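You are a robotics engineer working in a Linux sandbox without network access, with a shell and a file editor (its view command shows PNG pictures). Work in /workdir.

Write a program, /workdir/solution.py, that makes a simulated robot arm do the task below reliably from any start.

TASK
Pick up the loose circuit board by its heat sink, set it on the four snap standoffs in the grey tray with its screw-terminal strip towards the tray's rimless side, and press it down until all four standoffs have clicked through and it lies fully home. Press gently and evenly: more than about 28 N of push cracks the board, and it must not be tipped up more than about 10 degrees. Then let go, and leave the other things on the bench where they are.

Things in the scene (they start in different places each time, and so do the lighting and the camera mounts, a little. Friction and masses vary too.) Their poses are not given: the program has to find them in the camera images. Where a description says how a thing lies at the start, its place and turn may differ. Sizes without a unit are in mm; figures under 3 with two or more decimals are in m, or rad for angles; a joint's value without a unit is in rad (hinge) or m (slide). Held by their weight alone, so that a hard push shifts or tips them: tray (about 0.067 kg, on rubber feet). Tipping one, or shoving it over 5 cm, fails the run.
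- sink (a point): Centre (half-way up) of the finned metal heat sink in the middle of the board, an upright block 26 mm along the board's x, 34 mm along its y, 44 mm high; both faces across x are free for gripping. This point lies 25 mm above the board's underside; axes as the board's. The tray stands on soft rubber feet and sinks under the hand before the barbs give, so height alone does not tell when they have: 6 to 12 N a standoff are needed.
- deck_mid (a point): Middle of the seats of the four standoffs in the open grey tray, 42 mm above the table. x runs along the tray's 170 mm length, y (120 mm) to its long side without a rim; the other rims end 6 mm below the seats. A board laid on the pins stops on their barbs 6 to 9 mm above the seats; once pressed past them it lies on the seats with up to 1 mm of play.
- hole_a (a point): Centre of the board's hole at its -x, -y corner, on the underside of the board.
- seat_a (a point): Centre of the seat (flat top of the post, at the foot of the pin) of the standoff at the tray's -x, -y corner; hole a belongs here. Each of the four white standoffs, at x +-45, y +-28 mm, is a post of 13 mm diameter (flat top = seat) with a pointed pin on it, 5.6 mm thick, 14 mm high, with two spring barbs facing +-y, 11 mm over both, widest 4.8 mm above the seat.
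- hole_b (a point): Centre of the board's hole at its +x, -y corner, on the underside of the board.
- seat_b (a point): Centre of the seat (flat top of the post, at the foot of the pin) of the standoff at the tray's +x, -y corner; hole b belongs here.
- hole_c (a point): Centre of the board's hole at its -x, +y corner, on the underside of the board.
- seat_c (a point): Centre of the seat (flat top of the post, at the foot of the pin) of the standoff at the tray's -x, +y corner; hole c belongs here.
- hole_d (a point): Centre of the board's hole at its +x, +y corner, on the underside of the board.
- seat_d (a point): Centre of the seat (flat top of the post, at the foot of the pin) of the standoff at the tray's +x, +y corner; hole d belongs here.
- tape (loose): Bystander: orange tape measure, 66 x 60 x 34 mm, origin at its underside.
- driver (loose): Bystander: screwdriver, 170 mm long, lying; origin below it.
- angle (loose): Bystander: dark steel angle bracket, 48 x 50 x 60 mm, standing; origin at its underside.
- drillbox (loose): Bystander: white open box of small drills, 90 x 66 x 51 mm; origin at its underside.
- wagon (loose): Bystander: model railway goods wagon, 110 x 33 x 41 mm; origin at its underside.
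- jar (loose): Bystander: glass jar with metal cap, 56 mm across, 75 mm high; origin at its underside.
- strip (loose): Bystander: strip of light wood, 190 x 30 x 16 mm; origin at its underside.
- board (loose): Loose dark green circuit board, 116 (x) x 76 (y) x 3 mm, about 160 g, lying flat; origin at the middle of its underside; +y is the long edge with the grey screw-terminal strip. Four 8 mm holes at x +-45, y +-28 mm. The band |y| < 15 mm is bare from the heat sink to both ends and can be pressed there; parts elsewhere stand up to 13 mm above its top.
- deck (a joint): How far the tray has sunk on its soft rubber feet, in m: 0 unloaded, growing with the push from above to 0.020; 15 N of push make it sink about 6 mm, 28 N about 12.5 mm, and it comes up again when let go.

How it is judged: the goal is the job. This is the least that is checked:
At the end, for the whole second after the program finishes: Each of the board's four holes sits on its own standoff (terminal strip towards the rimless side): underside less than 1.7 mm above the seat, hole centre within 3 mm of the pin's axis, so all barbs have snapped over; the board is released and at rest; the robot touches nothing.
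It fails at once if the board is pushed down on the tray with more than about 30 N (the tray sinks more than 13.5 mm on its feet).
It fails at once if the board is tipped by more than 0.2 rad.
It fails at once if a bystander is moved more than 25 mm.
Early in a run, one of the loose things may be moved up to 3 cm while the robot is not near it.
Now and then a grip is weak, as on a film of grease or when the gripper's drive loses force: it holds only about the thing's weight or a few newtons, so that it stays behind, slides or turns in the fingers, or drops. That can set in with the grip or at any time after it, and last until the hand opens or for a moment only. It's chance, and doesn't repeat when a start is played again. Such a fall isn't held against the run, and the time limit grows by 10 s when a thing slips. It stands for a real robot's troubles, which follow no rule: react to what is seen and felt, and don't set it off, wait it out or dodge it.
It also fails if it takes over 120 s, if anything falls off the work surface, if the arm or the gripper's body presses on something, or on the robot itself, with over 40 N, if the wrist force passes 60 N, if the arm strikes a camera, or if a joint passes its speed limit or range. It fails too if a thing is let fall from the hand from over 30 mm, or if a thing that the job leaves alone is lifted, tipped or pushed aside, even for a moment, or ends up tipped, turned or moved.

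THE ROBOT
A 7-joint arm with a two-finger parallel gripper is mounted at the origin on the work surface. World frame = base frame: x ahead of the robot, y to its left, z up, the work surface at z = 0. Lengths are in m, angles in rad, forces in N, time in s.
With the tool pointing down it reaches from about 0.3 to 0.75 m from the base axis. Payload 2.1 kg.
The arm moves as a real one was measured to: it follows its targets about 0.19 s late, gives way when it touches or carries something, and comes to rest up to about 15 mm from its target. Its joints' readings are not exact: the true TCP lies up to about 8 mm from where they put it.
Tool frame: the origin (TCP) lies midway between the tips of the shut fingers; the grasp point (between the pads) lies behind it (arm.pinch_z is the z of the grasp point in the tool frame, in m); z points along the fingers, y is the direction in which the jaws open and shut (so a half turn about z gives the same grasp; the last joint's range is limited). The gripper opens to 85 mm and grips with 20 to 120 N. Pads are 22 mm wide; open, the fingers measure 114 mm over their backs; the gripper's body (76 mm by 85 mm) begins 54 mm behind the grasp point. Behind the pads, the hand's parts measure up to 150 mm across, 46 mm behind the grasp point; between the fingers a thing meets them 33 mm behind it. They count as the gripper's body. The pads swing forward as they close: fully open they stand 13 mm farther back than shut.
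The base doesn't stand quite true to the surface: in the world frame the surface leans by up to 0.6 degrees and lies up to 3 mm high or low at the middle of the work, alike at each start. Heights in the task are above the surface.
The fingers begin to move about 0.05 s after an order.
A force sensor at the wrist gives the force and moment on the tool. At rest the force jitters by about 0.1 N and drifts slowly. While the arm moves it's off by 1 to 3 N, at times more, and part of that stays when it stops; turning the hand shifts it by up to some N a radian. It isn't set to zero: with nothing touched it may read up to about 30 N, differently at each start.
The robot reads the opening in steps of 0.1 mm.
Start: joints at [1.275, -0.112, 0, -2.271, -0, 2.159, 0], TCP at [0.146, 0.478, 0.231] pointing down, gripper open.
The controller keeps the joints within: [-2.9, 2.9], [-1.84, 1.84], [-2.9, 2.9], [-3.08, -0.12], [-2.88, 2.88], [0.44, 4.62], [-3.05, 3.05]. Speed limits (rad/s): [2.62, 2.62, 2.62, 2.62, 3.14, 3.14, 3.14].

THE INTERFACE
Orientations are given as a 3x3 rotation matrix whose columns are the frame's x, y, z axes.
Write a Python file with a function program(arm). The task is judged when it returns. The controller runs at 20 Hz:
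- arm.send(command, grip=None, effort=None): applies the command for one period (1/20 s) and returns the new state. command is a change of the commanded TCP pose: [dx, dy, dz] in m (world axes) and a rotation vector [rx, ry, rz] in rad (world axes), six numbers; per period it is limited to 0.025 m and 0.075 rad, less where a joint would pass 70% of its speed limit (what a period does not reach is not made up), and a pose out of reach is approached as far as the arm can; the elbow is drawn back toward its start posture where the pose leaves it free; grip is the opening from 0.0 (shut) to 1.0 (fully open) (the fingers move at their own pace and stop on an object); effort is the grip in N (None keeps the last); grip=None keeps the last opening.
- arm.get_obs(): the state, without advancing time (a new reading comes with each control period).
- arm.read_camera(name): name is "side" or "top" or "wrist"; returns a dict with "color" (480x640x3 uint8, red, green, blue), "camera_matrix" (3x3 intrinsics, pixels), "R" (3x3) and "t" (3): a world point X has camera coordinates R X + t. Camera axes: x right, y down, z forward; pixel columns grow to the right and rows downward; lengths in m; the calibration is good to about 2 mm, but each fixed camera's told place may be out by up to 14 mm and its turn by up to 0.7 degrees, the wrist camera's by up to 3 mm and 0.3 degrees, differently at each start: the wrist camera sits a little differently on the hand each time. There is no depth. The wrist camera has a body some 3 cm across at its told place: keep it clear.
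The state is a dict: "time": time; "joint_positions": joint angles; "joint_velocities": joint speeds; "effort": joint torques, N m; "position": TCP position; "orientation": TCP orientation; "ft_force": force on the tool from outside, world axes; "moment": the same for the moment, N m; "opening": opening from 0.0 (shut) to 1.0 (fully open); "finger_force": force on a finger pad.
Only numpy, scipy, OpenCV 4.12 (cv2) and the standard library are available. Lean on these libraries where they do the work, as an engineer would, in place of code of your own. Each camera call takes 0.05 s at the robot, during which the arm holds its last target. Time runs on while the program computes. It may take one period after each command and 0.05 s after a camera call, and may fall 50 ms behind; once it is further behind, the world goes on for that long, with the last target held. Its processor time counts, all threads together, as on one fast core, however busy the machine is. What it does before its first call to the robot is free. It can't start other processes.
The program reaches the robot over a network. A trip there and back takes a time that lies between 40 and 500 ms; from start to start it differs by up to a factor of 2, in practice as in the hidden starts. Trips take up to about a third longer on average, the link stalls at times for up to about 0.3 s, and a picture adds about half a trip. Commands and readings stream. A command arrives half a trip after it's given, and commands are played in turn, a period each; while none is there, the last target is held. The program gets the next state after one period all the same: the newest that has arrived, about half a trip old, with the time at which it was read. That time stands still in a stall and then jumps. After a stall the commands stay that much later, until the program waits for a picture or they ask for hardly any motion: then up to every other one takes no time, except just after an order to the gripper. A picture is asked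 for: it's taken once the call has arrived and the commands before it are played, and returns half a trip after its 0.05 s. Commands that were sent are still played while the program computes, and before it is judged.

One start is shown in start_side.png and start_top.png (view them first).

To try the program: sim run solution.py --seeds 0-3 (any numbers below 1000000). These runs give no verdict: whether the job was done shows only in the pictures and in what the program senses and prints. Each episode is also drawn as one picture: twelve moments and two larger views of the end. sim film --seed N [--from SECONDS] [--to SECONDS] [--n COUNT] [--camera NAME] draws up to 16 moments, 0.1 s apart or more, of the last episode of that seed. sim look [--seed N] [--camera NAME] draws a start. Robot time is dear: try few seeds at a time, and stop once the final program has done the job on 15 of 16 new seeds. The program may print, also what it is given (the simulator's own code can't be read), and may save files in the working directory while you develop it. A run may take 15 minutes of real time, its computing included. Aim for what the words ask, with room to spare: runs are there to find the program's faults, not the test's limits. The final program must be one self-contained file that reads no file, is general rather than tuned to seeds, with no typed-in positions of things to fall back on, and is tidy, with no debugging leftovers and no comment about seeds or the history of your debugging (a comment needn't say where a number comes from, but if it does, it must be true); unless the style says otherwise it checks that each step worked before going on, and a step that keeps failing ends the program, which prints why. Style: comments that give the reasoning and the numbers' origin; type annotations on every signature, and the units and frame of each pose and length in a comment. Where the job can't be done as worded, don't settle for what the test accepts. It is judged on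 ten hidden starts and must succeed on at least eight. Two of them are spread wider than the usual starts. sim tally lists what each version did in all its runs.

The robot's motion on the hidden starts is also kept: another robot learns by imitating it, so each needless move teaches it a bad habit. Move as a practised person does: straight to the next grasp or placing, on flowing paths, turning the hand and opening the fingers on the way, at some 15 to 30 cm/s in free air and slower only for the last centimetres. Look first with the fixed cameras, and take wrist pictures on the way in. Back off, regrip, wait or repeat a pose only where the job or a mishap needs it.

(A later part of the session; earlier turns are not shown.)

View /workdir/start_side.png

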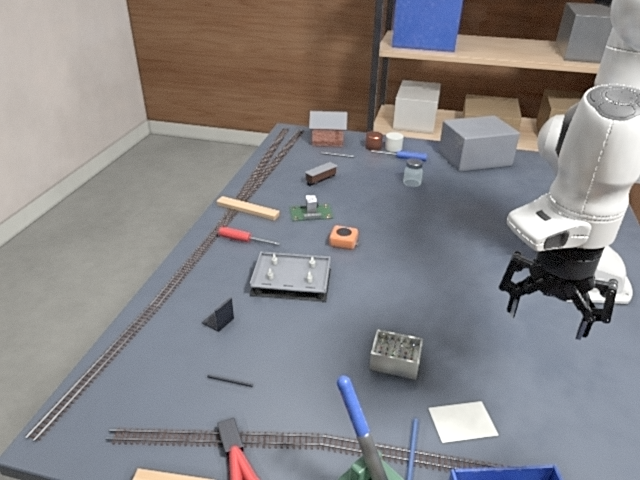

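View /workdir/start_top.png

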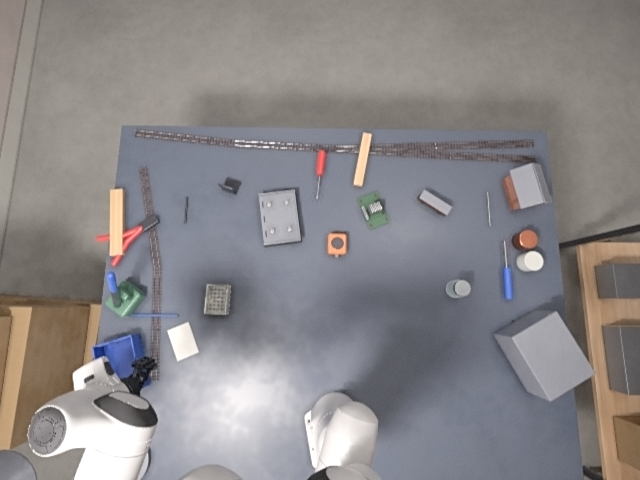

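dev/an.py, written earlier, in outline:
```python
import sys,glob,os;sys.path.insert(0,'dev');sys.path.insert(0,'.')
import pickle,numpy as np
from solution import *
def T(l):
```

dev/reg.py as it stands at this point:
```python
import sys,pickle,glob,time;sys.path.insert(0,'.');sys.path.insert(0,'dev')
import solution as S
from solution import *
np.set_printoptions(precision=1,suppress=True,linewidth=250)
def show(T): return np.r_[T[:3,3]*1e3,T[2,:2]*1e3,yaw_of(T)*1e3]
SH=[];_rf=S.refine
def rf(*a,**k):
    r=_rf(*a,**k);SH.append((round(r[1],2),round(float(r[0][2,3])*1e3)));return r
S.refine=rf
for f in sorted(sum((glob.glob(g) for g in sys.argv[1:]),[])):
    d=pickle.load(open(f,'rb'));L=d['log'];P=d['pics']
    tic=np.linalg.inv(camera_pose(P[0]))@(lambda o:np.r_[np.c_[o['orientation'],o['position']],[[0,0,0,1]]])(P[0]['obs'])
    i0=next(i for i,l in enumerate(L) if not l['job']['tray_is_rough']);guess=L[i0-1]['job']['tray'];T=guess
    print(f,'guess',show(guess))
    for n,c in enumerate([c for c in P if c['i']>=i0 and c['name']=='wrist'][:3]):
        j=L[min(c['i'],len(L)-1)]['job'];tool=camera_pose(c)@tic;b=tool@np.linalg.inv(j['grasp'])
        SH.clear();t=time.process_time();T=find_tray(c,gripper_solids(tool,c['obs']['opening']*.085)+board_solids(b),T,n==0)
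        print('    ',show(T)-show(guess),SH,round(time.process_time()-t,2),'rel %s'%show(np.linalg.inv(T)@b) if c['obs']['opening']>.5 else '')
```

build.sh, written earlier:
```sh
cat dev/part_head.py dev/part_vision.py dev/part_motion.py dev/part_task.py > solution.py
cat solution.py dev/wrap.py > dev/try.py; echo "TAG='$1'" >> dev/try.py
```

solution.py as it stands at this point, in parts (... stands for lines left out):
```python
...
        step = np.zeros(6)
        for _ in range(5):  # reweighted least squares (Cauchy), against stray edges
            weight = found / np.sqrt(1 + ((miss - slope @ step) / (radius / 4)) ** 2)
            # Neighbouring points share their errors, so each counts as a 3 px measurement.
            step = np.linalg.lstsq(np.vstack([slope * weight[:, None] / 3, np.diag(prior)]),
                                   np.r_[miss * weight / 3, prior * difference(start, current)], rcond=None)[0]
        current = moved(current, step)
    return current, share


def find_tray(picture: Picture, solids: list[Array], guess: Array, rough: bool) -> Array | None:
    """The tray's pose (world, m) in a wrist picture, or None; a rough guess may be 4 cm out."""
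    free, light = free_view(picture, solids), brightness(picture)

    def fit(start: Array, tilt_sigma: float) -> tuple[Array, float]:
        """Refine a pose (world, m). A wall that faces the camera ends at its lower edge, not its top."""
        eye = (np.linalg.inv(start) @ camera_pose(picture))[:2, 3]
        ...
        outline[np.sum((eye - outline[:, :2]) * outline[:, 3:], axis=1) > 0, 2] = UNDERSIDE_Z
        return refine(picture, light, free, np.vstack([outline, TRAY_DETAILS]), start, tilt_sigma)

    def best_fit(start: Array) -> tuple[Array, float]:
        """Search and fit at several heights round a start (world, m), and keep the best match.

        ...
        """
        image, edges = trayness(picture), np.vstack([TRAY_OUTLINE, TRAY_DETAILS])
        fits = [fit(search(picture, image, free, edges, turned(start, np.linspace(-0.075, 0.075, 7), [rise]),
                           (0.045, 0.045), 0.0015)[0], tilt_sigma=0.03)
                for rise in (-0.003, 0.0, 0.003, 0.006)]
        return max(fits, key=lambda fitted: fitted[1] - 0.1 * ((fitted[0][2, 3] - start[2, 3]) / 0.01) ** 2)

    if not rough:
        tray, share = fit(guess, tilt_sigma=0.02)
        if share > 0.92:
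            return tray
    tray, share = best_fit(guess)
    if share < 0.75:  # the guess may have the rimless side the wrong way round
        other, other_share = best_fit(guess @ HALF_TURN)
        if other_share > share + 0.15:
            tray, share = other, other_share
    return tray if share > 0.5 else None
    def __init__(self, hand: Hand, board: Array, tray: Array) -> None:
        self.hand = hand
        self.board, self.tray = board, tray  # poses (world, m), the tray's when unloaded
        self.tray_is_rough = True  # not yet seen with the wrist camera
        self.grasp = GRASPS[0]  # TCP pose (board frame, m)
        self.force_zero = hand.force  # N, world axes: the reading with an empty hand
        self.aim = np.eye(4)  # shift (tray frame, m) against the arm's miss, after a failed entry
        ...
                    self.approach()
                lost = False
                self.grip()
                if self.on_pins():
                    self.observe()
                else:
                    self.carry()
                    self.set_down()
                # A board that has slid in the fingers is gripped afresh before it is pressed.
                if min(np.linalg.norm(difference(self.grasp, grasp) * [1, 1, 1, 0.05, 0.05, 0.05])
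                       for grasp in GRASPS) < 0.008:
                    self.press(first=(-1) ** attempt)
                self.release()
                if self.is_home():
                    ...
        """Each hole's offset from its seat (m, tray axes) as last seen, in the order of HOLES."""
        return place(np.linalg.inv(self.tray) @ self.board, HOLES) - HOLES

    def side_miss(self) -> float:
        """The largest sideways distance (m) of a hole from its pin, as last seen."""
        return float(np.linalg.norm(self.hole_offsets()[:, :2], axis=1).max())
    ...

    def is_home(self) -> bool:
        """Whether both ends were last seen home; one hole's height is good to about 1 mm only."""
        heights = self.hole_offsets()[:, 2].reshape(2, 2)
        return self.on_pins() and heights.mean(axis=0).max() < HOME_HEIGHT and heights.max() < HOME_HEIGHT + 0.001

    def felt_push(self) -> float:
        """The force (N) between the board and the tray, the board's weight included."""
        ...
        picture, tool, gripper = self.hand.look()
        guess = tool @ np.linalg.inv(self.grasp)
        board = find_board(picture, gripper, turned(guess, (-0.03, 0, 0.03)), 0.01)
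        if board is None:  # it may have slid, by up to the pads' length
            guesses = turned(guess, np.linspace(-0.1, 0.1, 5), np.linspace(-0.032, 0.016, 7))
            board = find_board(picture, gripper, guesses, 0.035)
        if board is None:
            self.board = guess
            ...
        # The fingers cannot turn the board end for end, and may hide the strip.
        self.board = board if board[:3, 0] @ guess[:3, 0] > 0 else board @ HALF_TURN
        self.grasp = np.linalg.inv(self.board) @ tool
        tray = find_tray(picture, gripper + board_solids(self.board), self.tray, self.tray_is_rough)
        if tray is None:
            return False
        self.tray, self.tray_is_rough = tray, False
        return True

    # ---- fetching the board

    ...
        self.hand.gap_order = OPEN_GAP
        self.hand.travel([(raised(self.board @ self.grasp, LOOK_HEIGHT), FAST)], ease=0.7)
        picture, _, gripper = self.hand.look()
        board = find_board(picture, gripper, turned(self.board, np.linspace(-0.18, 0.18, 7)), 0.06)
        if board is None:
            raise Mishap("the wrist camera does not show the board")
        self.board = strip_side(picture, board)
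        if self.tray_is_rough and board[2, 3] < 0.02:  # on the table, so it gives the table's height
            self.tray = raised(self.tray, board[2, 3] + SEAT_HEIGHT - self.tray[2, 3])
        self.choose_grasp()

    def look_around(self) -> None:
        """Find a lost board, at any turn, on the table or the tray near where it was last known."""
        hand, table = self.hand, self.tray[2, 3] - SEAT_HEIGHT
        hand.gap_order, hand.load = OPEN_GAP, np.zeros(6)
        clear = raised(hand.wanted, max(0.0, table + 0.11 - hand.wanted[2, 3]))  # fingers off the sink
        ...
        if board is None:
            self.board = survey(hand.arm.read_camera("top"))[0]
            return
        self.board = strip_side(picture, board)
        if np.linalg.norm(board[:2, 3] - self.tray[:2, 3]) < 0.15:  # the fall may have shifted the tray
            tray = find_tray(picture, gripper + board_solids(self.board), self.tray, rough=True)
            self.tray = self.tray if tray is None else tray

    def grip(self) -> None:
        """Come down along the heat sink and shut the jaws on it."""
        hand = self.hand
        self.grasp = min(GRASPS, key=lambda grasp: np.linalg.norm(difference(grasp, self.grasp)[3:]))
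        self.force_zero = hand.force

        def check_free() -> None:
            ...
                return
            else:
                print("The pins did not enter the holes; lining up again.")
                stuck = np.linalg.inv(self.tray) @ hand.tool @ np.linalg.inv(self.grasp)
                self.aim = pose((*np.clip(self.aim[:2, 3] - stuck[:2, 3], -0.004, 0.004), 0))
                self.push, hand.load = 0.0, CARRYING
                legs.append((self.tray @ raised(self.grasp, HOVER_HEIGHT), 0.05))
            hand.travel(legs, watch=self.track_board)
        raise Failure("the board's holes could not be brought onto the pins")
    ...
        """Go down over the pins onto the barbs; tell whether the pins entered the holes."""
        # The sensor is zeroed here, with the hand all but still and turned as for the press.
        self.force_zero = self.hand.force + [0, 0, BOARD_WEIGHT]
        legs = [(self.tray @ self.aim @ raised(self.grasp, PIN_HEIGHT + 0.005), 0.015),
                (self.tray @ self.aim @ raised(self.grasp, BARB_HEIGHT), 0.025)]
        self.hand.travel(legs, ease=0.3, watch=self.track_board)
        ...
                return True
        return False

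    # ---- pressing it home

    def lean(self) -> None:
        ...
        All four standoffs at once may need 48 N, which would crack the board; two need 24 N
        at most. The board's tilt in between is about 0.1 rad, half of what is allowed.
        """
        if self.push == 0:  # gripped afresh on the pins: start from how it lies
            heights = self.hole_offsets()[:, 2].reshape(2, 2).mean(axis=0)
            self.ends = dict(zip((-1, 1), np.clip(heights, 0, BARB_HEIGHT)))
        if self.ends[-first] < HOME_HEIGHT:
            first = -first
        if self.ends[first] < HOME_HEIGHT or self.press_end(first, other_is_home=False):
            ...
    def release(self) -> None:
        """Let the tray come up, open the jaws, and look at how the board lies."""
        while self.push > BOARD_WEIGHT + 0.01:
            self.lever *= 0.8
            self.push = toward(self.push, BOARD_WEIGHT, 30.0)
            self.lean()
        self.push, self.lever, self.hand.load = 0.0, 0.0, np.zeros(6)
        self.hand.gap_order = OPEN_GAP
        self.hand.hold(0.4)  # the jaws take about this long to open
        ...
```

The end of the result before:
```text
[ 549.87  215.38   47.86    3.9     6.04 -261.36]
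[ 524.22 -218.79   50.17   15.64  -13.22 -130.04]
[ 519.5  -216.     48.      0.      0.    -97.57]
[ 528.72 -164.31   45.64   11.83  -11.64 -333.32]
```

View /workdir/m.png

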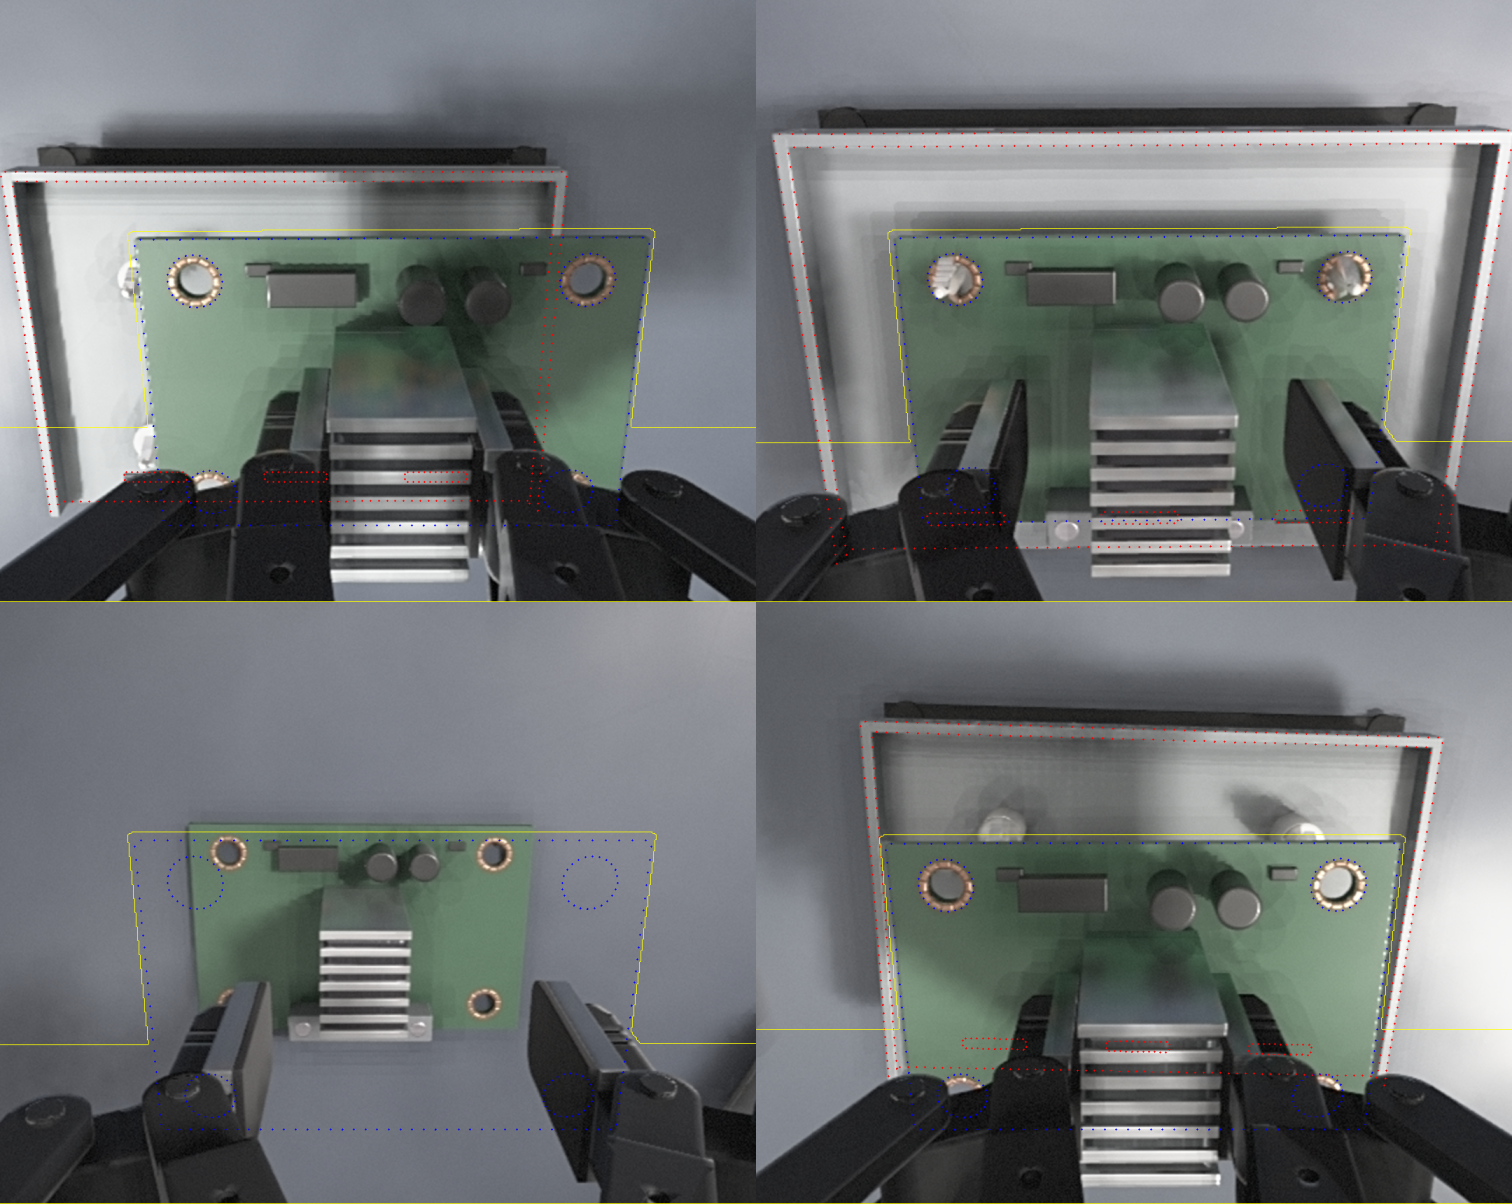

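```bash
cd /workdir; python3 - <<'E'
import sys;sys.path.insert(0,'dev')
from an import *
d=pickle.load(open('data/fstay_80162.pkl','rb'));R=list(rows(d))
for l,j,B,F,h in R[8:215:4]:
    W=np.linalg.inv(j['tray'])@l['wanted']@np.linalg.inv(j['grasp'])
    print('%.2f %-16s'%(l['time'],l['fn']),'want',W[:3,3]*1e3,'is',B[:3,3]*1e3,'F',F,'aim',j['aim'][:2,3]*1e3,np.round(l['joint_velocities']*1e3).astype(int))
print(np.round(l['joint_positions'],2).tolist())
E
```

```text
16.60 travel/set_down  want [-5.  -2.5 38.1] is [-11.   -4.3  54.4] F [ 0.1 -0.6 -0.1] aim [0. 0.] [0 0 0 0 0 0 0]
16.82 travel/set_down  want [-1.2 -0.6 25.8] is [-10.9  -4.   54.3] F [-0.  -0.8  0.4] aim [0. 0.] [-1  8  9  0  0  0  0]
17.02 travel/set_down  want [-0.  -0.  22.1] is [-7.8 -1.9 49.7] F [ 0.2 -1.   1.4] aim [0. 0.] [-76  88 113   0  18 108  24]
17.72 travel/lower     want [-0.  -1.7 21.9] is [-3.6 -1.3 24.3] F [-0.3 -0.1  0.2] aim [0. 0.] [0 3 0 0 0 0 0]
17.90 travel/lower     want [-0.  -0.5 19.8] is [-3.6 -1.3 24.3] F [-0.4 -0.1  0.1] aim [0. 0.] [ 0  0  1 -1  0  0  0]
18.11 travel/lower     want [-0.  0. 16.] is [-3.6 -1.3 24.3] F [-0.4 -0.2  0.2] aim [0. 0.] [-1  0  0  0 -2  0  4]
18.36 travel/lower     want [-0.   0.  11.2] is [-3.6 -1.3 23.9] F [-0.2  0.1  0.4] aim [0. 0.] [  0   1  13 -20 -54  37  74]
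18.50 travel/lower     want [0.  0.  7.3] is [-3.8 -1.1 22.6] F [-0.6 -0.3  1.4] aim [0. 0.] [  0   8   7 -29 -35  52  49]
18.73 lean/lower       want [-0.  0.  7.] is [-4.2 -1.3 20.8] F [-1.5  0.   3.9] aim [0. 0.] [-23  -1  24  -7 -14  14   8]
18.90 lean/lower       want [-0.  0.  7.] is [-4.2 -1.3 20.1] F [-1.8  0.5  5.2] aim [0. 0.] [-28   7  28 -10 -14  27   7]
19.17 lean/lower       want [-0.   0.   6.5] is [-4.3 -1.2 19.1] F [-2.   0.4  6.5] aim [0. 0.] [-21   0  23  -2 -15   5  10]
19.33 lean/lower       want [-0.  0.  6.] is [-4.3 -1.2 18.6] F [-1.6  0.3  7.2] aim [0. 0.] [-18   5  19  -2 -14   9   8]
19.50 lean/lower       want [-0.  0.  6.] is [-4.4 -1.2 18. ] F [-1.7  0.6  8.3] aim [0. 0.] [-19   7  19   0 -13   8  10]
19.73 lean/lower       want [-0.  0.  6.] is [-4.6 -1.2 16.7] F [-2.   0.8 10.3] aim [0. 0.] [-18   7  18  -1 -12   7   8]
19.88 lean/lower       want [-0.  0.  6.] is [-4.6 -1.2 16.4] F [-2.   0.7 10.3] aim [0. 0.] [-16   1  17   0 -11   1   7]
20.14 lean/lower       want [-0.  0.  6.] is [-4.6 -1.2 16.4] F [-2.2  0.7 10.5] aim [0. 0.] [-14  -1  14   0 -11   2   7]
20.27 lean/lower       want [-0.  0.  6.] is [-4.6 -1.2 16.4] F [-2.2  0.7 10.6] aim [0. 0.] [-12  -1  13   0  -9   1   6]
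20.52 lean/lower       want [-0.  0.  6.] is [-4.6 -1.2 16.3] F [-2.3  0.5 10.5] aim [0. 0.] [-13   0  14   0  -9   0   7]
20.74 travel/set_down  want [0.  0.  6.2] is [-4.6 -1.2 16.3] F [-2.3  0.7 10.5] aim [4.  1.2] [-12  -1  12   1  -8   1   5]
20.88 travel/set_down  want [ 0.  0. 10.] is [-4.6 -1.2 16.3] F [-2.2  0.6 10.7] aim [4.  1.2] [-11   0  11   0  -8   0   6]
21.12 travel/set_down  want [-0.  0. 18.] is [-4.6 -1.2 16.3] F [-2.4  0.6 10.7] aim [4.  1.2] [-8 -1  8 -1 -7  0  5]
21.31 travel/set_down  want [ 0.   0.  21.8] is [-4.3 -1.3 16.7] F [-4.5  2.1  9.8] aim [4.  1.2] [ -8 -15   7  -1  -7  -7   7]
22.23 travel/lower     want [ 0.1 -0.1 21.2] is [-4.2 -1.  21.6] F [0.1 0.1 0. ] aim [4.  1.2] [-2 -1  1  1  1  0  0]
22.47 travel/lower     want [ 2.   0.5 20.1] is [-4.2 -1.  21.6] F [ 0.1  0.1 -0. ] aim [4.  1.2] [ 0  0  1 -1 -1  1 -1]
22.68 travel/lower     want [ 3.8  1.1 18.2] is [-4.2 -1.  21.6] F [-0.   0.1 -0.1] aim [4.  1.2] [ -1   0   4   0 -12   0  10]
22.86 travel/lower     want [ 4.   1.2 13.6] is [-3.9 -0.9 21.8] F [-1.  -0.1  0.1] aim [4.  1.2] [  0   2  11   5 -52  -2  50]
23.03 travel/lower     want [4.  1.2 8.9] is [-3.8 -0.9 21.7] F [-2.2  0.2  1.3] aim [4.  1.2] [  0   0   6   0 -32   0  31]
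23.25 travel/lower     want [4.  1.2 7. ] is [-3.8 -0.9 21.2] F [-2.6 -0.   3. ] aim [4.  1.2] [ 0  9 -1  1 -3  8 -1]
23.47 lean/lower       want [4.  1.2 7. ] is [-4.  -1.2 19.8] F [-3.3  0.9  5.1] aim [4.  1.2] [-2 12  1  0  0 11  0]
23.63 lean/lower       want [4.  1.2 6.9] is [-4.  -1.3 18.8] F [-3.8  1.2  6.2] aim [4.  1.2] [ 0  8  0  1  0  8 -1]
23.87 lean/lower       want [4.  1.2 6.1] is [-4.1 -1.3 18.4] F [-3.7  1.2  7.1] aim [4.  1.2] [ 1  7  0  0 -1  6 -1]
24.09 lean/lower       want [4.  1.2 6. ] is [-4.1 -1.2 17.5] F [-3.3  1.1  8.5] aim [4.  1.2] [-2  4  2  0  0  4  0]
24.25 lean/lower       want [4.  1.2 6. ] is [-4.2 -1.2 16.9] F [-3.5  1.4  9.2] aim [4.  1.2] [-3 10  3  0 -1  9  0]
24.46 lean/lower       want [4.  1.2 6. ] is [-4.2 -1.2 16. ] F [-3.4  1.2 10.7] aim [4.  1.2] [-3  2  3 -1  0  2  0]
24.68 lean/lower       want [4.  1.2 6. ] is [-4.2 -1.2 16. ] F [-3.4  1.3 10.8] aim [4.  1.2] [-3  1  2  0  0  1  0]
24.88 lean/lower       want [4.  1.2 6. ] is [-4.2 -1.2 16. ] F [-3.4  1.4 10.9] aim [4.  1.2] [-2 -1  2  0  1  0  0]
25.05 lean/lower       want [4.  1.2 6. ] is [-4.2 -1.2 16. ] F [-3.4  1.3 10.9] aim [4.  1.2] [-3  0  3  0  0 -1  0]
25.27 lean/lower       want [4.  1.2 6. ] is [-4.2 -1.2 16. ] F [-3.3  1.3 10.9] aim [4.  1.2] [-2  0  2  0  0 -1 -1]
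25.45 travel/set_down  want [3.7 1.1 7.3] is [-4.2 -1.2 16. ] F [-3.6  1.2 10.9] aim [4.  2.4] [-1 -1  2  0  0  0  0]
25.65 travel/set_down  want [ 2.   0.6 14. ] is [-4.2 -1.2 15.9] F [-3.5  1.2 10.9] aim [4.  2.4] [-1  0  2  0  0  0  0]
25.88 travel/set_down  want [ 0.3  0.1 20.7] is [-4.  -1.4 16.6] F [-5.8  2.7  9.2] aim [4.  2.4] [ -5 -12   4   0   0 -17   0]
26.06 travel/set_down  want [ 0. -0. 22.] is [-4.2 -1.3 19.4] F [-2.7  1.1  4.5] aim [4.  2.4] [-27 -27  25   0  -9 -28   0]
26.93 travel/lower     want [ 0.9  0.5 21.4] is [-3.9 -1.2 21.5] F [-0.1 -0.1  0.1] aim [4.  2.4] [1 0 0 0 1 1 0]
27.11 travel/lower     want [ 2.8  1.6 19.9] is [-3.9 -1.2 21.5] F [-0.1 -0.1  0.2] aim [4.  2.4] [ 0  0  0  0  0  0 -1]
27.23 travel/lower     want [ 4.   2.4 17.2] is [-3.8 -1.2 21.5] F [-0.1 -0.   0.1] aim [4.  2.4] [ 0  0  0 -1  0  0  0]
27.51 travel/lower     want [ 4.   2.4 12.4] is [-3.7 -1.1 21.4] F [-1.2 -0.5  0.9] aim [4.  2.4] [  1   0   5   0 -24   2  26]
27.71 travel/lower     want [4.  2.4 7.9] is [-3.6 -1.  21.3] F [-2.5 -0.5  2.3] aim [4.  2.4] [ 1  2  1 -1 -6  2  7]
27.90 lean/lower       want [4.  2.4 7. ] is [-3.7 -1.1 20.6] F [-3.7 -0.6  4.7] aim [4.  2.4] [-1 10  0  0 -7  9  1]
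28.10 lean/lower       want [4.  2.4 7. ] is [-3.7 -1.1 19.3] F [-4.6 -0.3  6.5] aim [4.  2.4] [ 0 14  0  0 -1 13  0]
28.32 lean/lower       want [4.  2.4 6.7] is [-3.8 -1.1 18.6] F [-4.8 -0.2  7.5] aim [4.  2.4] [0 0 0 0 0 1 0]
28.51 lean/lower       want [4.  2.4 6. ] is [-3.8 -1.1 18. ] F [-4.6 -0.3  8.2] aim [4.  2.4] [0 9 0 0 0 9 0]
28.64 lean/lower       want [4.  2.4 6. ] is [-3.9 -1.1 17.4] F [-4.9 -0.2  9.4] aim [4.  2.4] [1 6 0 0 0 7 0]
[-0.32, 0.45, -0.02, -1.97, 0.01, 2.43, -2.15]
```

```bash
cd /workdir; python3 - <<'E'
s=open('dev/part_vision.py').read()
def rep(a,b):
    global s
    assert s.count(a)==1,(s.count(a),a); s=s.replace(a,b)
a=s.index("    def fit(start");b=s.index("    def best_fit")
s=s[:a]+'''    def fit(start: Array) -> tuple[Array, float]:
        """Refine a pose (world, m). Of a wall facing the camera, the light shows the top or the foot."""
        eye = (np.linalg.inv(start) @ camera_pose(picture))[:2, 3]
        feet = TRAY_OUTLINE.copy()
        feet[np.sum((eye - feet[:, :2]) * feet[:, 3:], axis=1) > 0, 2] = UNDERSIDE_Z
        return max((refine(picture, light, free, np.vstack([outline, TRAY_DETAILS]), start, tilt_sigma=0.03)
                    for outline in (TRAY_OUTLINE, feet)), key=lambda fitted: fitted[1])

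'''+s[b:]
rep("(0.045, 0.045), 0.0015)[0], tilt_sigma=0.03)\n                for rise in (-0.003, 0.0, 0.003, 0.006)]","(0.055, 0.055), 0.0015)[0])\n                for rise in (-0.003, 0.001, 0.005)]")
rep("fit(guess, tilt_sigma=0.02)","fit(guess)")
rep("a rough guess may be 4 cm out","a rough guess may be 5 cm out")
rep("    if share < 0.75:  # the guess","    if rough and share < 0.8:  # the guess")
rep("if other_share > share + 0.15:","if other_share > max(0.85, share + 0.2):")
rep("so each counts as a 3 px measurement","so each counts as a 2 px measurement")
rep("slope * weight[:, None] / 3","slope * weight[:, None] / 2");rep("miss * weight / 3","miss * weight / 2")
open('dev/part_vision.py','w').write(s)

s=open('dev/part_task.py').read()
rep("        self.tray_is_rough = True  # not yet seen with the wrist camera\n","        self.tray_is_rough = True  # not yet measured with the wrist camera\n        self.table: float | None = None  # its height (world, m), once the board has shown it\n")
rep('''                if self.on_pins():
                    self.observe()
                else:''','''                if self.on_pins():
                    self.observe()
                    self.ends = dict(zip((-1, 1), np.clip(self.end_heights(), 0, BARB_HEIGHT)))
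                else:''')
rep('''        if self.push == 0:  # gripped afresh on the pins: start from how it lies
            heights = self.hole_offsets()[:, 2].reshape(2, 2).mean(axis=0)
            self.ends = dict(zip((-1, 1), np.clip(heights, 0, BARB_HEIGHT)))
''','')
rep('''                # A board that has slid in the fingers is gripped afresh before it is pressed.
                if min(np.linalg.norm(difference(self.grasp, grasp) * [1, 1, 1, 0.05, 0.05, 0.05])
                       for grasp in GRASPS) < 0.008:
''','''                if self.grip_is_true():  # else the board is let go on the pins and gripped afresh
''')
rep('''    def side_miss(''','''    def end_heights(self) -> Array:
        """Mean heights (m) of the -x and of the +x holes above their seats, as last seen."""
        return self.hole_offsets()[:, 2].reshape(2, 2).mean(axis=0)

    def side_miss(''')
rep('''        heights = self.hole_offsets()[:, 2].reshape(2, 2)
        return self.on_pins() and heights.mean(axis=0).max() < HOME_HEIGHT and heights.max() < HOME_HEIGHT + 0.001
''','''        return (self.on_pins() and self.end_heights().max() < HOME_HEIGHT
                and self.hole_offsets()[:, 2].max() < HOME_HEIGHT + 0.001)

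    def meant_grasp(self) -> Array:
        """The one of GRASPS (board frame, m) that the hand's present grasp is nearest to."""
        return min(GRASPS, key=lambda grasp: np.linalg.norm(difference(grasp, self.grasp)[3:]))

    def grip_is_true(self) -> bool:
        """Whether the pads still cover enough of the heat sink to rock the board by it."""
        slid = difference(self.grasp, self.meant_grasp())
        return np.linalg.norm(slid[:3]) < 0.008 and np.linalg.norm(slid[3:]) < 0.15
''')
rep("self.grasp = min(GRASPS, key=lambda grasp: np.linalg.norm(difference(grasp, self.grasp)[3:]))\n        self.force_zero","self.grasp = self.meant_grasp()\n        self.force_zero")
rep('''it may have slid, by up to the pads' length
            guesses = turned(guess, np.linspace(-0.1, 0.1, 5), np.linspace(-0.032, 0.016, 7))
''','''it may have slid along the pads, or swung between them
            guesses = [raised(guess, rise) @ pose(turn=(swing, 0, 0))
                       for rise in np.linspace(-0.032, 0.016, 7) for swing in (-0.3, 0, 0.3)]
''')
rep('''        tray = find_tray(picture, gripper + board_solids(self.board), self.tray, self.tray_is_rough)
        if tray is None:
            return False
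        self.tray, self.tray_is_rough = tray, False
        return True
''','''        return self.update_tray(picture, gripper)

    def update_tray(self, picture: Picture, gripper: list[Array]) -> bool:
        """Measure the tray past the gripper's solids (world, m) and the board; tell if it was found."""
        guess = self.tray
        if self.tray_is_rough and self.table is not None:
            guess = raised(guess, self.table + SEAT_HEIGHT - guess[2, 3])
        tray = find_tray(picture, gripper + board_solids(self.board), guess, self.tray_is_rough)
        if tray is not None:
            self.tray, self.tray_is_rough = tray, False
        return tray is not None
''')
rep('''0.18, 7)), 0.06)''','''0.18, 7)), 0.075)''')
rep('''        self.board = strip_side(picture, board)
        if self.tray_is_rough and board[2, 3] < 0.02:  # on the table, so it gives the table's height
            self.tray = raised(self.tray, board[2, 3] + SEAT_HEIGHT - self.tray[2, 3])
        self.choose_grasp()
''','''        if self.table is None:
            # The board shows the table's height and lean, and about how far out the top camera
            # is (up to some 3 cm); the tray shares all three.
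            self.table = board[2, 3]
            shift = np.clip(board[:2, 3] - self.board[:2, 3], -0.025, 0.025)
            lean = np.cross([0, 0, 1], board[:3, 2])
            self.tray = moved(self.tray, np.r_[shift, self.table, lean])
        self.board = strip_side(picture, board)
        self.choose_grasp()
''')
rep('''  # the fall may have shifted the tray
            tray = find_tray(picture, gripper + board_solids(self.board), self.tray, rough=True)
            self.tray = self.tray if tray is None else tray
''','''  # the fall may have shifted the tray
            self.tray_is_rough = True
            self.update_tray(picture, gripper)
''')
rep("hand, table = self.hand, self.tray[2, 3] - SEAT_HEIGHT","hand, table = self.hand, self.table or 0.0")
rep('''                stuck = np.linalg.inv(self.tray) @ hand.tool @ np.linalg.inv(self.grasp)
                self.aim = pose((*np.clip(self.aim[:2, 3] - stuck[:2, 3], -0.004, 0.004), 0))
                self.push, hand.load = 0.0, CARRYING
''','''                self.push, hand.load, self.tray_is_rough = 0.0, CARRYING, True
''')
a=s.index("        legs = [(self.tray @ self.aim @ raised(self.grasp, PIN");b=s.index("    # ---- pressing it home")
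s=s[:a]+'''        miss = np.zeros(2)  # m, tray axes: where the board was just before it could touch a pin

        def watch() -> None:
            """Check the grip, and keep the sideways miss while the board is still clear of the pins."""
            self.track_board()
            offset = self.hole_offsets().mean(axis=0)
            if offset[2] > PIN_HEIGHT + 0.002:
                miss[:] = offset[:2]

        # The last millimetres sideways are made before the pins' tips are reached.
        legs = [(self.tray @ self.aim @ raised(self.grasp, PIN_HEIGHT + 0.005), 0.015),
                (self.tray @ self.aim @ raised(self.grasp, BARB_HEIGHT), 0.025)]
        self.hand.travel(legs, ease=0.3, watch=watch)
        self.ends, self.push, self.lever = {-1: BARB_HEIGHT, 1: BARB_HEIGHT}, 0.0, 0.0
        for _ in range(round(2 * FEEDBACK_DELAY / PERIOD)):
            self.push = toward(self.push, 5.0, 8.0)  # enough for the pins' points to guide the holes
            self.lean()
            watch()
            if max(self.felt_height(end) for end in self.ends) < ENTERED_HEIGHT:
                return True
        self.aim = pose((*np.clip(self.aim[:2, 3] - miss, -0.004, 0.004), 0))
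        return False

'''+s[b:]
rep('''            self.lever *= 0.8
''','''            self.lever *= 0.8
            # Fingers that have slid down must stay down, or they would lift the board and the tray.
            self.ends = {end: min(height, self.felt_height(end) + 0.0015) for end, height in self.ends.items()}
''')
open('dev/part_task.py','w').write(s)
E
sh dev/build.sh d; python3 dev/reg.py 'data/b_*' 'data/c_*' 'data/f*' | cut -c1-190; sed -n '/^class Job/,$p' solution.py
```

```text
data/b_11107.pkl guess [ 562.  -105.5   43.8    0.     0.  -392.7]
     [16.6 -7.4  2.4  9.8 -1.1  0.6] [(0.99, 46), (0.88, 46), (0.99, 46), (0.88, 46), (0.99, 46), (0.88, 46)] 0.19 
     [16.1 -6.7  2.  24.1 -3.4 -0.6] [(1.0, 46), (0.97, 46)] 0.01 
     [15.8 -6.4  2.  31.9 -4.4 -1.4] [(1.0, 46), (0.94, 46)] 0.01 
data/b_42901.pkl guess [467.5 168.   50.2   0.    0.   64.2]
     [ 3.3  9.9 -3.3 20.3 -8.8 -9.3] [(0.99, 47), (0.99, 47), (0.99, 47), (0.99, 47), (0.99, 47), (0.99, 47)] 0.13 
     [ 2.5 10.7 -3.3 25.5 -7.3 -8.9] [(1.0, 47), (1.0, 47)] 0.02 
     [ 2.2 10.7 -3.5 25.5 -7.1 -8.1] [(1.0, 47), (1.0, 47)] 0.01 rel [ 0.5  0.  -0.2 -1.1 -1.4 -1.2]
data/b_96152.pkl guess [ 457.  -289.    46.2    0.     0.  -359.4]
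     [ -1.4  19.5   0.8  13.7 -13.6 -28.3] [(0.97, 47), (0.95, 47), (0.97, 47), (0.95, 47), (0.97, 47), (0.95, 47)] 0.12 
     [ -1.9  20.4   1.   22.9 -15.8 -28.8] [(0.91, 47), (0.95, 47)] 0.01 
     [ -2.1  20.9   1.2  28.5 -11.6 -28.8] [(1.0, 47), (0.98, 47)] 0.01 rel [-0.7  0.3 -0.3 -5.8 -0.3 -0.2]
data/c_15673.pkl guess [ 519.5 -216.    48.     0.     0.   -97.6]
     [  4.9  -3.8   2.3  11.6 -10.7 -32.6] [(0.98, 50), (0.85, 50), (0.98, 50), (0.84, 50), (0.98, 50), (0.84, 50)] 0.12 
     [  4.2  -3.3   2.3  27.7 -13.  -33.3] [(0.93, 50), (0.87, 50)] 0.02 
     [  3.7  -2.7   2.4  37.1 -12.7 -33.9] [(0.99, 50), (0.75, 50)] 0.02 rel [ -0.2   0.4  -0.4 -11.   -5.6  -1.4]
data/c_2886.pkl guess [ 518.   206.5   48.3    0.     0.  -228.5]
     [ 31.8   8.9  -0.5   6.5   6.4 -33.2] [(0.93, 48), (0.73, 49), (0.93, 48), (0.73, 49), (0.93, 48), (0.73, 49)] 0.12 
     [ 30.9   9.8  -1.2  20.5   3.6 -34.6] [(0.96, 47), (0.83, 47)] 0.01 
     [ 30.2  10.   -1.2  25.3   3.4 -34.7] [(1.0, 47), (0.97, 47)] 0.01 rel [-0.3 -0.5 -0.3 -6.4 -1.2  1.4]
data/c_98498.pkl guess [ 486.   114.5   45.6    0.     0.  -195.1]
     [  5.5  -3.7  -1.3  10.1  -6.9 -19.4] [(0.88, 44), (0.99, 44), (0.88, 44), (0.99, 44), (0.88, 44), (0.99, 44)] 0.12 
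     [  4.7  -3.1  -1.2  26.4 -10.8 -19.4] [(0.82, 44), (0.94, 44)] 0.01 
     [  3.7  -2.6  -1.   37.2  -3.2 -19.4] [(0.96, 45), (0.91, 45)] 0.01 rel [  0.5  -0.3  -0.  -13.7   6.6  -1.8]
data/fdrop_74112.pkl guess [510.  137.5  46.7   0.    0.  228.5]
     [-6.5 -5.  -0.2 17.2 -1.6  1.1] [(0.93, 47), (0.96, 46), (0.93, 47), (0.96, 46), (0.93, 47), (0.96, 46)] 0.12 
     [-7.  -4.7  0.  20.8 -5.7  4.2] [(1.0, 47), (1.0, 47)] 0.01 
     [-7.6 -4.5  0.1 24.5 -5.1  3.2] [(0.92, 47), (0.92, 47), (0.92, 47), (0.92, 47), (0.92, 47), (0.92, 47), (0.92, 47), (0.92, 47)] 0.13 rel [ 0.9  0.1 -0.1 -5.9 -3.8 -0. ]
data/fhalf_89743.pkl guess [ 540.5  225.5   49.7    0.     0.  -295.1]
     [  5.9  -3.6  -1.2  17.7  -0.  -15.8] [(0.99, 49), (0.99, 49), (0.99, 49), (0.99, 49), (0.99, 49), (0.99, 49)] 0.12 
     [  5.6  -3.2  -1.5  24.5   3.8 -14. ] [(0.99, 48), (0.97, 48)] 0.01 
     [  5.5  -3.8  -1.9  26.7   0.1 -14.6] [(0.98, 48), (0.98, 48)] 0.01 rel [   0.    -0.1    6.6 -102.   -16.9   -0.6]
data/fmiss_24487.pkl guess [ 475.5 -140.    45.9    0.     0.  -426. ]
     [ 18.9  -1.7   0.2  12.2  -9.5 -15.6] [(0.87, 47), (0.99, 46), (0.87, 47), (0.99, 46), (0.87, 47), (0.99, 46)] 0.12 
     [ 18.8  -0.9   0.   20.6  -4.4 -16.8] [(0.78, 46), (1.0, 46)] 0.01 
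     [ 18.5  -0.5   0.6  25.4  -2.6 -17.3] [(0.89, 47), (1.0, 47)] 0.01 
data/fover_20684.pkl guess [ 532.5 -168.    44.4    0.     0.  -328.5]
     [ -4.1   3.8   1.4  20.7 -13.5  -5.5] [(0.94, 46), (0.84, 46), (0.94, 46), (0.84, 46), (0.94, 46), (0.84, 46)] 0.12 
     [ -4.6   4.1  -2.   31.  -10.4  -5.8] [(0.98, 42), (0.81, 42)] 0.01 
     [ -4.7   3.9   1.9  37.9 -11.1  -5.7] [(1.0, 46), (0.99, 46)] 0.01 
data/fstay_80162.pkl guess [ 577.  -212.    46.3    0.     0.   261.8]
     [  3.7   5.4   3.    6.9 -18.2 -23.6] [(0.9, 49), (0.98, 49), (0.9, 49), (0.98, 49), (0.9, 49), (0.98, 49)] 0.12 
     [  3.2   6.3   2.6  14.2 -20.1 -24.5] [(0.99, 49), (0.98, 49)] 0.02 
     [  3.    6.4   3.1  20.2 -20.2 -24.2] [(1.0, 49), (0.98, 49)] 0.01 
class Job:
    """What is known of the scene, and the steps of the job."""

    def __init__(self, hand: Hand, board: Array, tray: Array) -> None:
        self.hand = hand
        self.board, self.tray = board, tray  # poses (world, m), the tray's when unloaded
        self.tray_is_rough = True  # not yet measured with the wrist camera
        self.table: float | None = None  # its height (world, m), once the board has shown it
        self.grasp = GRASPS[0]  # TCP pose (board frame, m)
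        self.force_zero = hand.force  # N, world axes: the reading with an empty hand
        self.aim = np.eye(4)  # shift (tray frame, m) against the arm's miss, after a failed entry
        # What is asked for while pressing: the heights (m) of the board's -x and +x holes above
        # their seats, the push (N), and where it acts (m along the tray's x).
        self.ends = {-1: BARB_HEIGHT, 1: BARB_HEIGHT}
        self.push, self.lever = 0.0, 0.0

    def run(self) -> None:
        """Do the job; after a mishap, take it up again from wherever the board then lies."""
        trouble = ""
        lost = False
        for attempt in range(ATTEMPTS):
            try:
                if lost:
                    self.look_around()
                if lost or attempt == 0:
                    self.approach()
                lost = False
                self.grip()
                if self.on_pins():
                    self.observe()
                    self.ends = dict(zip((-1, 1), np.clip(self.end_heights(), 0, BARB_HEIGHT)))
                else:
                    self.carry()
                    self.set_down()
                if self.grip_is_true():  # else the board is let go on the pins and gripped afresh
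                    self.press(first=(-1) ** attempt)
                self.release()
                if self.is_home():
                    self.hand.travel([(raised(self.hand.wanted, LOOK_HEIGHT), 0.2)])
                    return
                trouble = "the board is not home"
            except Mishap as mishap:
                trouble, lost = str(mishap), True
            print(f"Attempt {attempt + 1}: {trouble}.")
        raise Failure(f"{trouble}, after {ATTEMPTS} attempts")

    # ---- what is seen and felt

    def hole_offsets(self) -> Array:
        """Each hole's offset from its seat (m, tray axes) as last seen, in the order of HOLES."""
        return place(np.linalg.inv(self.tray) @ self.board, HOLES) - HOLES

    def end_heights(self) -> Array:
        """Mean heights (m) of the -x and of the +x holes above their seats, as last seen."""
        return self.hole_offsets()[:, 2].reshape(2, 2).mean(axis=0)

    def side_miss(self) -> float:
        """The largest sideways distance (m) of a hole from its pin, as last seen."""
        return float(np.linalg.norm(self.hole_offsets()[:, :2], axis=1).max())

    def on_pins(self) -> bool:
        """Whether the pins were last seen to be in the holes."""
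        return self.side_miss() < 0.004 and self.hole_offsets()[:, 2].min() < ENTERED_HEIGHT

    def is_home(self) -> bool:
        """Whether both ends were last seen home; one hole's height is good to about 1 mm only."""
        return (self.on_pins() and self.end_heights().max() < HOME_HEIGHT
                and self.hole_offsets()[:, 2].max() < HOME_HEIGHT + 0.001)

    def meant_grasp(self) -> Array:
        """The one of GRASPS (board frame, m) that the hand's present grasp is nearest to."""
        return min(GRASPS, key=lambda grasp: np.linalg.norm(difference(grasp, self.grasp)[3:]))

    def grip_is_true(self) -> bool:
        """Whether the pads still cover enough of the heat sink to rock the board by it."""
        slid = difference(self.grasp, self.meant_grasp())
        return np.linalg.norm(slid[:3]) < 0.008 and np.linalg.norm(slid[3:]) < 0.15

    def felt_push(self) -> float:
        """The force (N) between the board and the tray, the board's weight included."""
        return float((self.hand.force - self.force_zero) @ self.tray[:3, 2]) + BOARD_WEIGHT

    def felt_height(self, end: int) -> float:
        """Height (m) of the holes at the -x or +x end (-1, 1) above their sunken seats."""
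        board = np.linalg.inv(self.tray) @ self.hand.tool @ np.linalg.inv(self.grasp)
        return float(place(board, np.array([end * HOLE_X, 0, 0]))[2]) + sag(self.felt_push())

    def check_held(self) -> None:
        """Jaws that shut well past the heat sink's width have lost it."""
        if self.hand.gap < SINK_WIDTH - 0.007:
            raise Mishap("the board is not in the fingers")

    def observe(self) -> bool:
        """Measure the board at the hand and the tray below it; tell whether both were found.

        As they come from one picture, the errors of the arm and of the camera's mount drop out
        of where one lies against the other.
        """
        picture, tool, gripper = self.hand.look()
        guess = tool @ np.linalg.inv(self.grasp)
        board = find_board(picture, gripper, turned(guess, (-0.03, 0, 0.03)), 0.01)
        if board is None:  # it may have slid along the pads, or swung between them
            guesses = [raised(guess, rise) @ pose(turn=(swing, 0, 0))
                       for rise in np.linspace(-0.032, 0.016, 7) for swing in (-0.3, 0, 0.3)]
            board = find_board(picture, gripper, guesses, 0.035)
        if board is None:
            self.board = guess
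            return False
        # The fingers cannot turn the board end for end, and may hide the strip.
        self.board = board if board[:3, 0] @ guess[:3, 0] > 0 else board @ HALF_TURN
        self.grasp = np.linalg.inv(self.board) @ tool
        return self.update_tray(picture, gripper)

    def update_tray(self, picture: Picture, gripper: list[Array]) -> bool:
        """Measure the tray past the gripper's solids (world, m) and the board; tell if it was found."""
        guess = self.tray
        if self.tray_is_rough and self.table is not None:
            guess = raised(guess, self.table + SEAT_HEIGHT - guess[2, 3])
        tray = find_tray(picture, gripper + board_solids(self.board), guess, self.tray_is_rough)
        if tray is not None:
            self.tray, self.tray_is_rough = tray, False
        return tray is not None

    # ---- fetching the board

    def choose_grasp(self) -> None:
        """Of the two grasps, take the quicker one that the last joint can bring to the tray."""
        def cost(grasp: Array) -> float:
            """Time (s) to the board and on to the tray, plus a penalty beyond the joint's range."""
            pick, put = self.board @ grasp, self.tray @ grasp
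            beyond = max(0.0, max(abs(last_joint(pick)), abs(last_joint(put))) - LAST_JOINT_RANGE)
            return 100 * beyond + travel_time(self.hand.wanted, pick, FAST) + travel_time(pick, put, FAST)

        self.grasp = min(GRASPS, key=cost)

    def approach(self) -> None:
        """Go above the board and measure it from close by, as it may have been moved meanwhile."""
        self.choose_grasp()
        self.hand.gap_order = OPEN_GAP
        self.hand.travel([(raised(self.board @ self.grasp, LOOK_HEIGHT), FAST)], ease=0.7)
        picture, _, gripper = self.hand.look()
        board = find_board(picture, gripper, turned(self.board, np.linspace(-0.18, 0.18, 7)), 0.075)
        if board is None:
            raise Mishap("the wrist camera does not show the board")
        if self.table is None:
            # The board shows the table's height and lean, and about how far out the top camera
            # is (up to some 3 cm); the tray shares all three.
            self.table = board[2, 3]
            shift = np.clip(board[:2, 3] - self.board[:2, 3], -0.025, 0.025)
            lean = np.cross([0, 0, 1], board[:3, 2])
            self.tray = moved(self.tray, np.r_[shift, self.table, lean])
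        self.board = strip_side(picture, board)
        self.choose_grasp()

    def look_around(self) -> None:
        """Find a lost board, at any turn, on the table or the tray near where it was last known."""
        hand, table = self.hand, self.table or 0.0
        hand.gap_order, hand.load = OPEN_GAP, np.zeros(6)
        clear = raised(hand.wanted, max(0.0, table + 0.11 - hand.wanted[2, 3]))  # fingers off the sink
        view = pose((*self.board[:2, 3], table + 0.18), (0, 0, yaw_of(clear))) @ POINTING_DOWN
        hand.travel([(clear, 0.2), (view, FAST)])
        picture, _, gripper = hand.look()
        guesses = turned(pose((*self.board[:2, 3], table)), np.arange(0, np.pi, np.pi / 32),
                         (0, 0.025, SEAT_HEIGHT + BARB_HEIGHT))
        board = find_board(picture, gripper, guesses, 0.15)
        if board is None:
            self.board = survey(hand.arm.read_camera("top"))[0]
            return
        self.board = strip_side(picture, board)
        if np.linalg.norm(board[:2, 3] - self.tray[:2, 3]) < 0.15:  # the fall may have shifted the tray
            self.tray_is_rough = True
            self.update_tray(picture, gripper)

    def grip(self) -> None:
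        """Come down along the heat sink and shut the jaws on it."""
        hand = self.hand
        self.grasp = self.meant_grasp()
        self.force_zero = hand.force

        def check_free() -> None:
            """Moving puts the sensor out by some 3 N; much more means a finger has met something."""
            if np.linalg.norm(hand.force - self.force_zero) > 12:
                raise Mishap("the fingers met something on the way to the heat sink")

        legs = [(self.board @ self.grasp, 0.1)]
        if (np.linalg.inv(self.board) @ hand.wanted)[2, 3] > SINK_TOP:  # line up above the sink first
            legs.insert(0, (self.board @ raised(self.grasp, SINK_TOP), 0.15))
        hand.travel(legs, watch=check_free)
        hand.gap_order, hand.effort = 0.0, GRIP_FORCE
        if not hand.hold(2.0, until=lambda: hand.gap < SINK_WIDTH + 0.002):
            raise Mishap("the jaws did not shut to the heat sink's width")

    def carry(self) -> None:
        """Lift the board and swing it over the tray."""
        hand = self.hand
        above = self.tray @ raised(self.grasp, CARRY_HEIGHT)
        hand.load = CARRYING
        hand.travel([(raised(hand.wanted, above[2, 3] - hand.wanted[2, 3]), 0.2), (above, FAST)],
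                    ease=0.7, watch=self.track_board)

    def track_board(self) -> None:
        """Check that the board is still held, and note where, in case it falls."""
        self.check_held()
        self.board = self.hand.tool @ np.linalg.inv(self.grasp)

    # ---- putting it on the pins

    def set_down(self) -> None:
        """Line the holes up just above the pins, then lower the board until it rests on the barbs."""
        hand = self.hand
        for _ in range(8):
            found = self.observe()
            self.check_held()
            self.board = hand.wanted @ np.linalg.inv(self.grasp)  # the arm settles after the picture
            height = self.hole_offsets()[:, 2].min()
            legs = []
            if height < PIN_HEIGHT + 0.002:  # it has slid down in the fingers: off the pins first
                legs.append((raised(hand.wanted, HOVER_HEIGHT - height), 0.05))
            if not found:  # from higher up and farther on, the board hides less of the tray
                self.tray_is_rough = True
                legs.append((self.tray @ raised(self.grasp, 0.08) @ pose((0.04, 0, 0)), 0.15))
            elif self.side_miss() > 0.06:  # a long way or a turn, so stay above the bystanders
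                legs.append((self.tray @ raised(self.grasp, CARRY_HEIGHT), 0.15))
            elif legs or self.side_miss() > 0.004 or height > HOVER_HEIGHT + 0.006:
                legs.append((self.tray @ raised(self.grasp, HOVER_HEIGHT), 0.08))
            elif self.lower():
                return
            else:
                print("The pins did not enter the holes; lining up again.")
                self.push, hand.load, self.tray_is_rough = 0.0, CARRYING, True
                legs.append((self.tray @ raised(self.grasp, HOVER_HEIGHT), 0.05))
            hand.travel(legs, watch=self.track_board)
        raise Failure("the board's holes could not be brought onto the pins")

    def lower(self) -> bool:
        """Go down over the pins onto the barbs; tell whether the pins entered the holes."""
        # The sensor is zeroed here, with the hand all but still and turned as for the press.
        self.force_zero = self.hand.force + [0, 0, BOARD_WEIGHT]
        miss = np.zeros(2)  # m, tray axes: where the board was just before it could touch a pin

        def watch() -> None:
            """Check the grip, and keep the sideways miss while the board is still clear of the pins."""
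            self.track_board()
            offset = self.hole_offsets().mean(axis=0)
            if offset[2] > PIN_HEIGHT + 0.002:
                miss[:] = offset[:2]

        # The last millimetres sideways are made before the pins' tips are reached.
        legs = [(self.tray @ self.aim @ raised(self.grasp, PIN_HEIGHT + 0.005), 0.015),
                (self.tray @ self.aim @ raised(self.grasp, BARB_HEIGHT), 0.025)]
        self.hand.travel(legs, ease=0.3, watch=watch)
        self.ends, self.push, self.lever = {-1: BARB_HEIGHT, 1: BARB_HEIGHT}, 0.0, 0.0
        for _ in range(round(2 * FEEDBACK_DELAY / PERIOD)):
            self.push = toward(self.push, 5.0, 8.0)  # enough for the pins' points to guide the holes
            self.lean()
            watch()
            if max(self.felt_height(end) for end in self.ends) < ENTERED_HEIGHT:
                return True
        self.aim = pose((*np.clip(self.aim[:2, 3] - miss, -0.004, 0.004), 0))
        return False

    # ---- pressing it home

    def lean(self) -> None:
        """Spend one period holding the board as self.ends asks, with self.push at self.lever."""
        low, high = self.ends[-1], self.ends[1]
        board = pose((0, 0, (low + high) / 2 - sag(self.push)), (0, (low - high) / (2 * HOLE_X), 0))
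        tool = self.tray @ self.aim @ board @ self.grasp
        force = -self.push * self.tray[:3, 2]
        arm = place(self.tray, np.array([self.lever, 0, 0])) - tool[:3, 3]
        self.hand.load = CARRYING + np.r_[force, np.cross(arm, force)]
        self.hand.step(tool)
        self.check_held()

    def press(self, first: int) -> None:
        """Rock the board home, beginning with its -x or +x end (first is -1 or 1).

        All four standoffs at once may need 48 N, which would crack the board; two need 24 N
        at most. The board's tilt in between is about 0.1 rad, half of what is allowed.
        """
        if self.ends[-first] < HOME_HEIGHT:
            first = -first
        if self.ends[first] < HOME_HEIGHT or self.press_end(first, other_is_home=False):
            self.press_end(-first, other_is_home=True)

    def press_end(self, end: int, other_is_home: bool) -> bool:
        """Raise the push over the -x or +x standoffs (end is -1 or 1); tell whether they clicked.

        The tray's sinking is taken out of the felt height, so a click shows as its fall to the seats.
        """
        # The push rises quickly to a base (N) and slowly from there. For the first end, that is
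        # just under the 12 N that the softest barbs need. The second is levered against the first:
        # with 19 N, even 24 N on its barbs acts within 0.08 m of the middle and cannot tip the tray.
        base = 19.0 if other_is_home else 11.0
        pushes = deque([self.push], maxlen=round(FEEDBACK_DELAY / PERIOD))
        low_readings, read_at = 0, self.hand.state["time"]
        for _ in range(round(7.0 / PERIOD)):
            self.lever = toward(self.lever, end * (HOLE_X - 0.002), 0.15)
            if other_is_home:  # lead the board by 2.5 mm at most, which bounds the hand's moment
                rise = self.felt_height(end) - self.felt_height(-end)
                self.ends[end] = toward(self.ends[end], np.clip(rise - 0.0025, 0, self.ends[end]), 0.007)
            else:  # the other end is lifted just off its barbs
                self.ends[end] = toward(self.ends[end], 0.0, 0.007)
                self.ends[-end] = toward(self.ends[-end], BARB_HEIGHT + 0.001, 0.003)
            if self.hand.state["time"] > read_at:  # no more push while the link stalls
                read_at = self.hand.state["time"]
                # Readings are late, so what was added during the delay counts as felt already.
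                headroom = MAX_PUSH - self.felt_push() - max(0.0, self.push - pushes[0])
                self.push = toward(self.push, min(self.push + headroom, MAX_PUSH + 1),
                                   9.0 if self.push < base else 2.0 if other_is_home else 4.0)
            pushes.append(self.push)
            self.lean()
            if min(self.felt_height(end), self.felt_height(-end)) < -0.004:
                return False  # lower than the seats allow: the fingers are sliding down the sink
            low_readings = low_readings + 1 if self.felt_height(end) < HOME_HEIGHT else 0
            if low_readings >= 3 and self.ends[end] < 1e-4:
                return True
        return False

    def release(self) -> None:
        """Let the tray come up, open the jaws, and look at how the board lies."""
        while self.push > BOARD_WEIGHT + 0.01:
            self.lever *= 0.8
            # Fingers that have slid down must stay down, or they would lift the board and the tray.
            self.ends = {end: min(height, self.felt_height(end) + 0.0015) for end, height in self.ends.items()}
            self.push = toward(self.push, BOARD_WEIGHT, 30.0)
            self.lean()
        self.push, self.lever, self.hand.load = 0.0, 0.0, np.zeros(6)
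        self.hand.gap_order = OPEN_GAP
        self.hand.hold(0.4)  # the jaws take about this long to open
        if not self.observe():
            raise Mishap("the board and the tray cannot be made out after letting go")


def program(arm: Any) -> None:
    """Find the board and the tray, and snap the one onto the other."""
    try:
        hand = Hand(arm)
        Job(hand, *survey(arm.read_camera("top"))).run()
        print("The board is home on all four standoffs.")
    except Failure as failure:
        print(f"Stopped: {failure}.")
```

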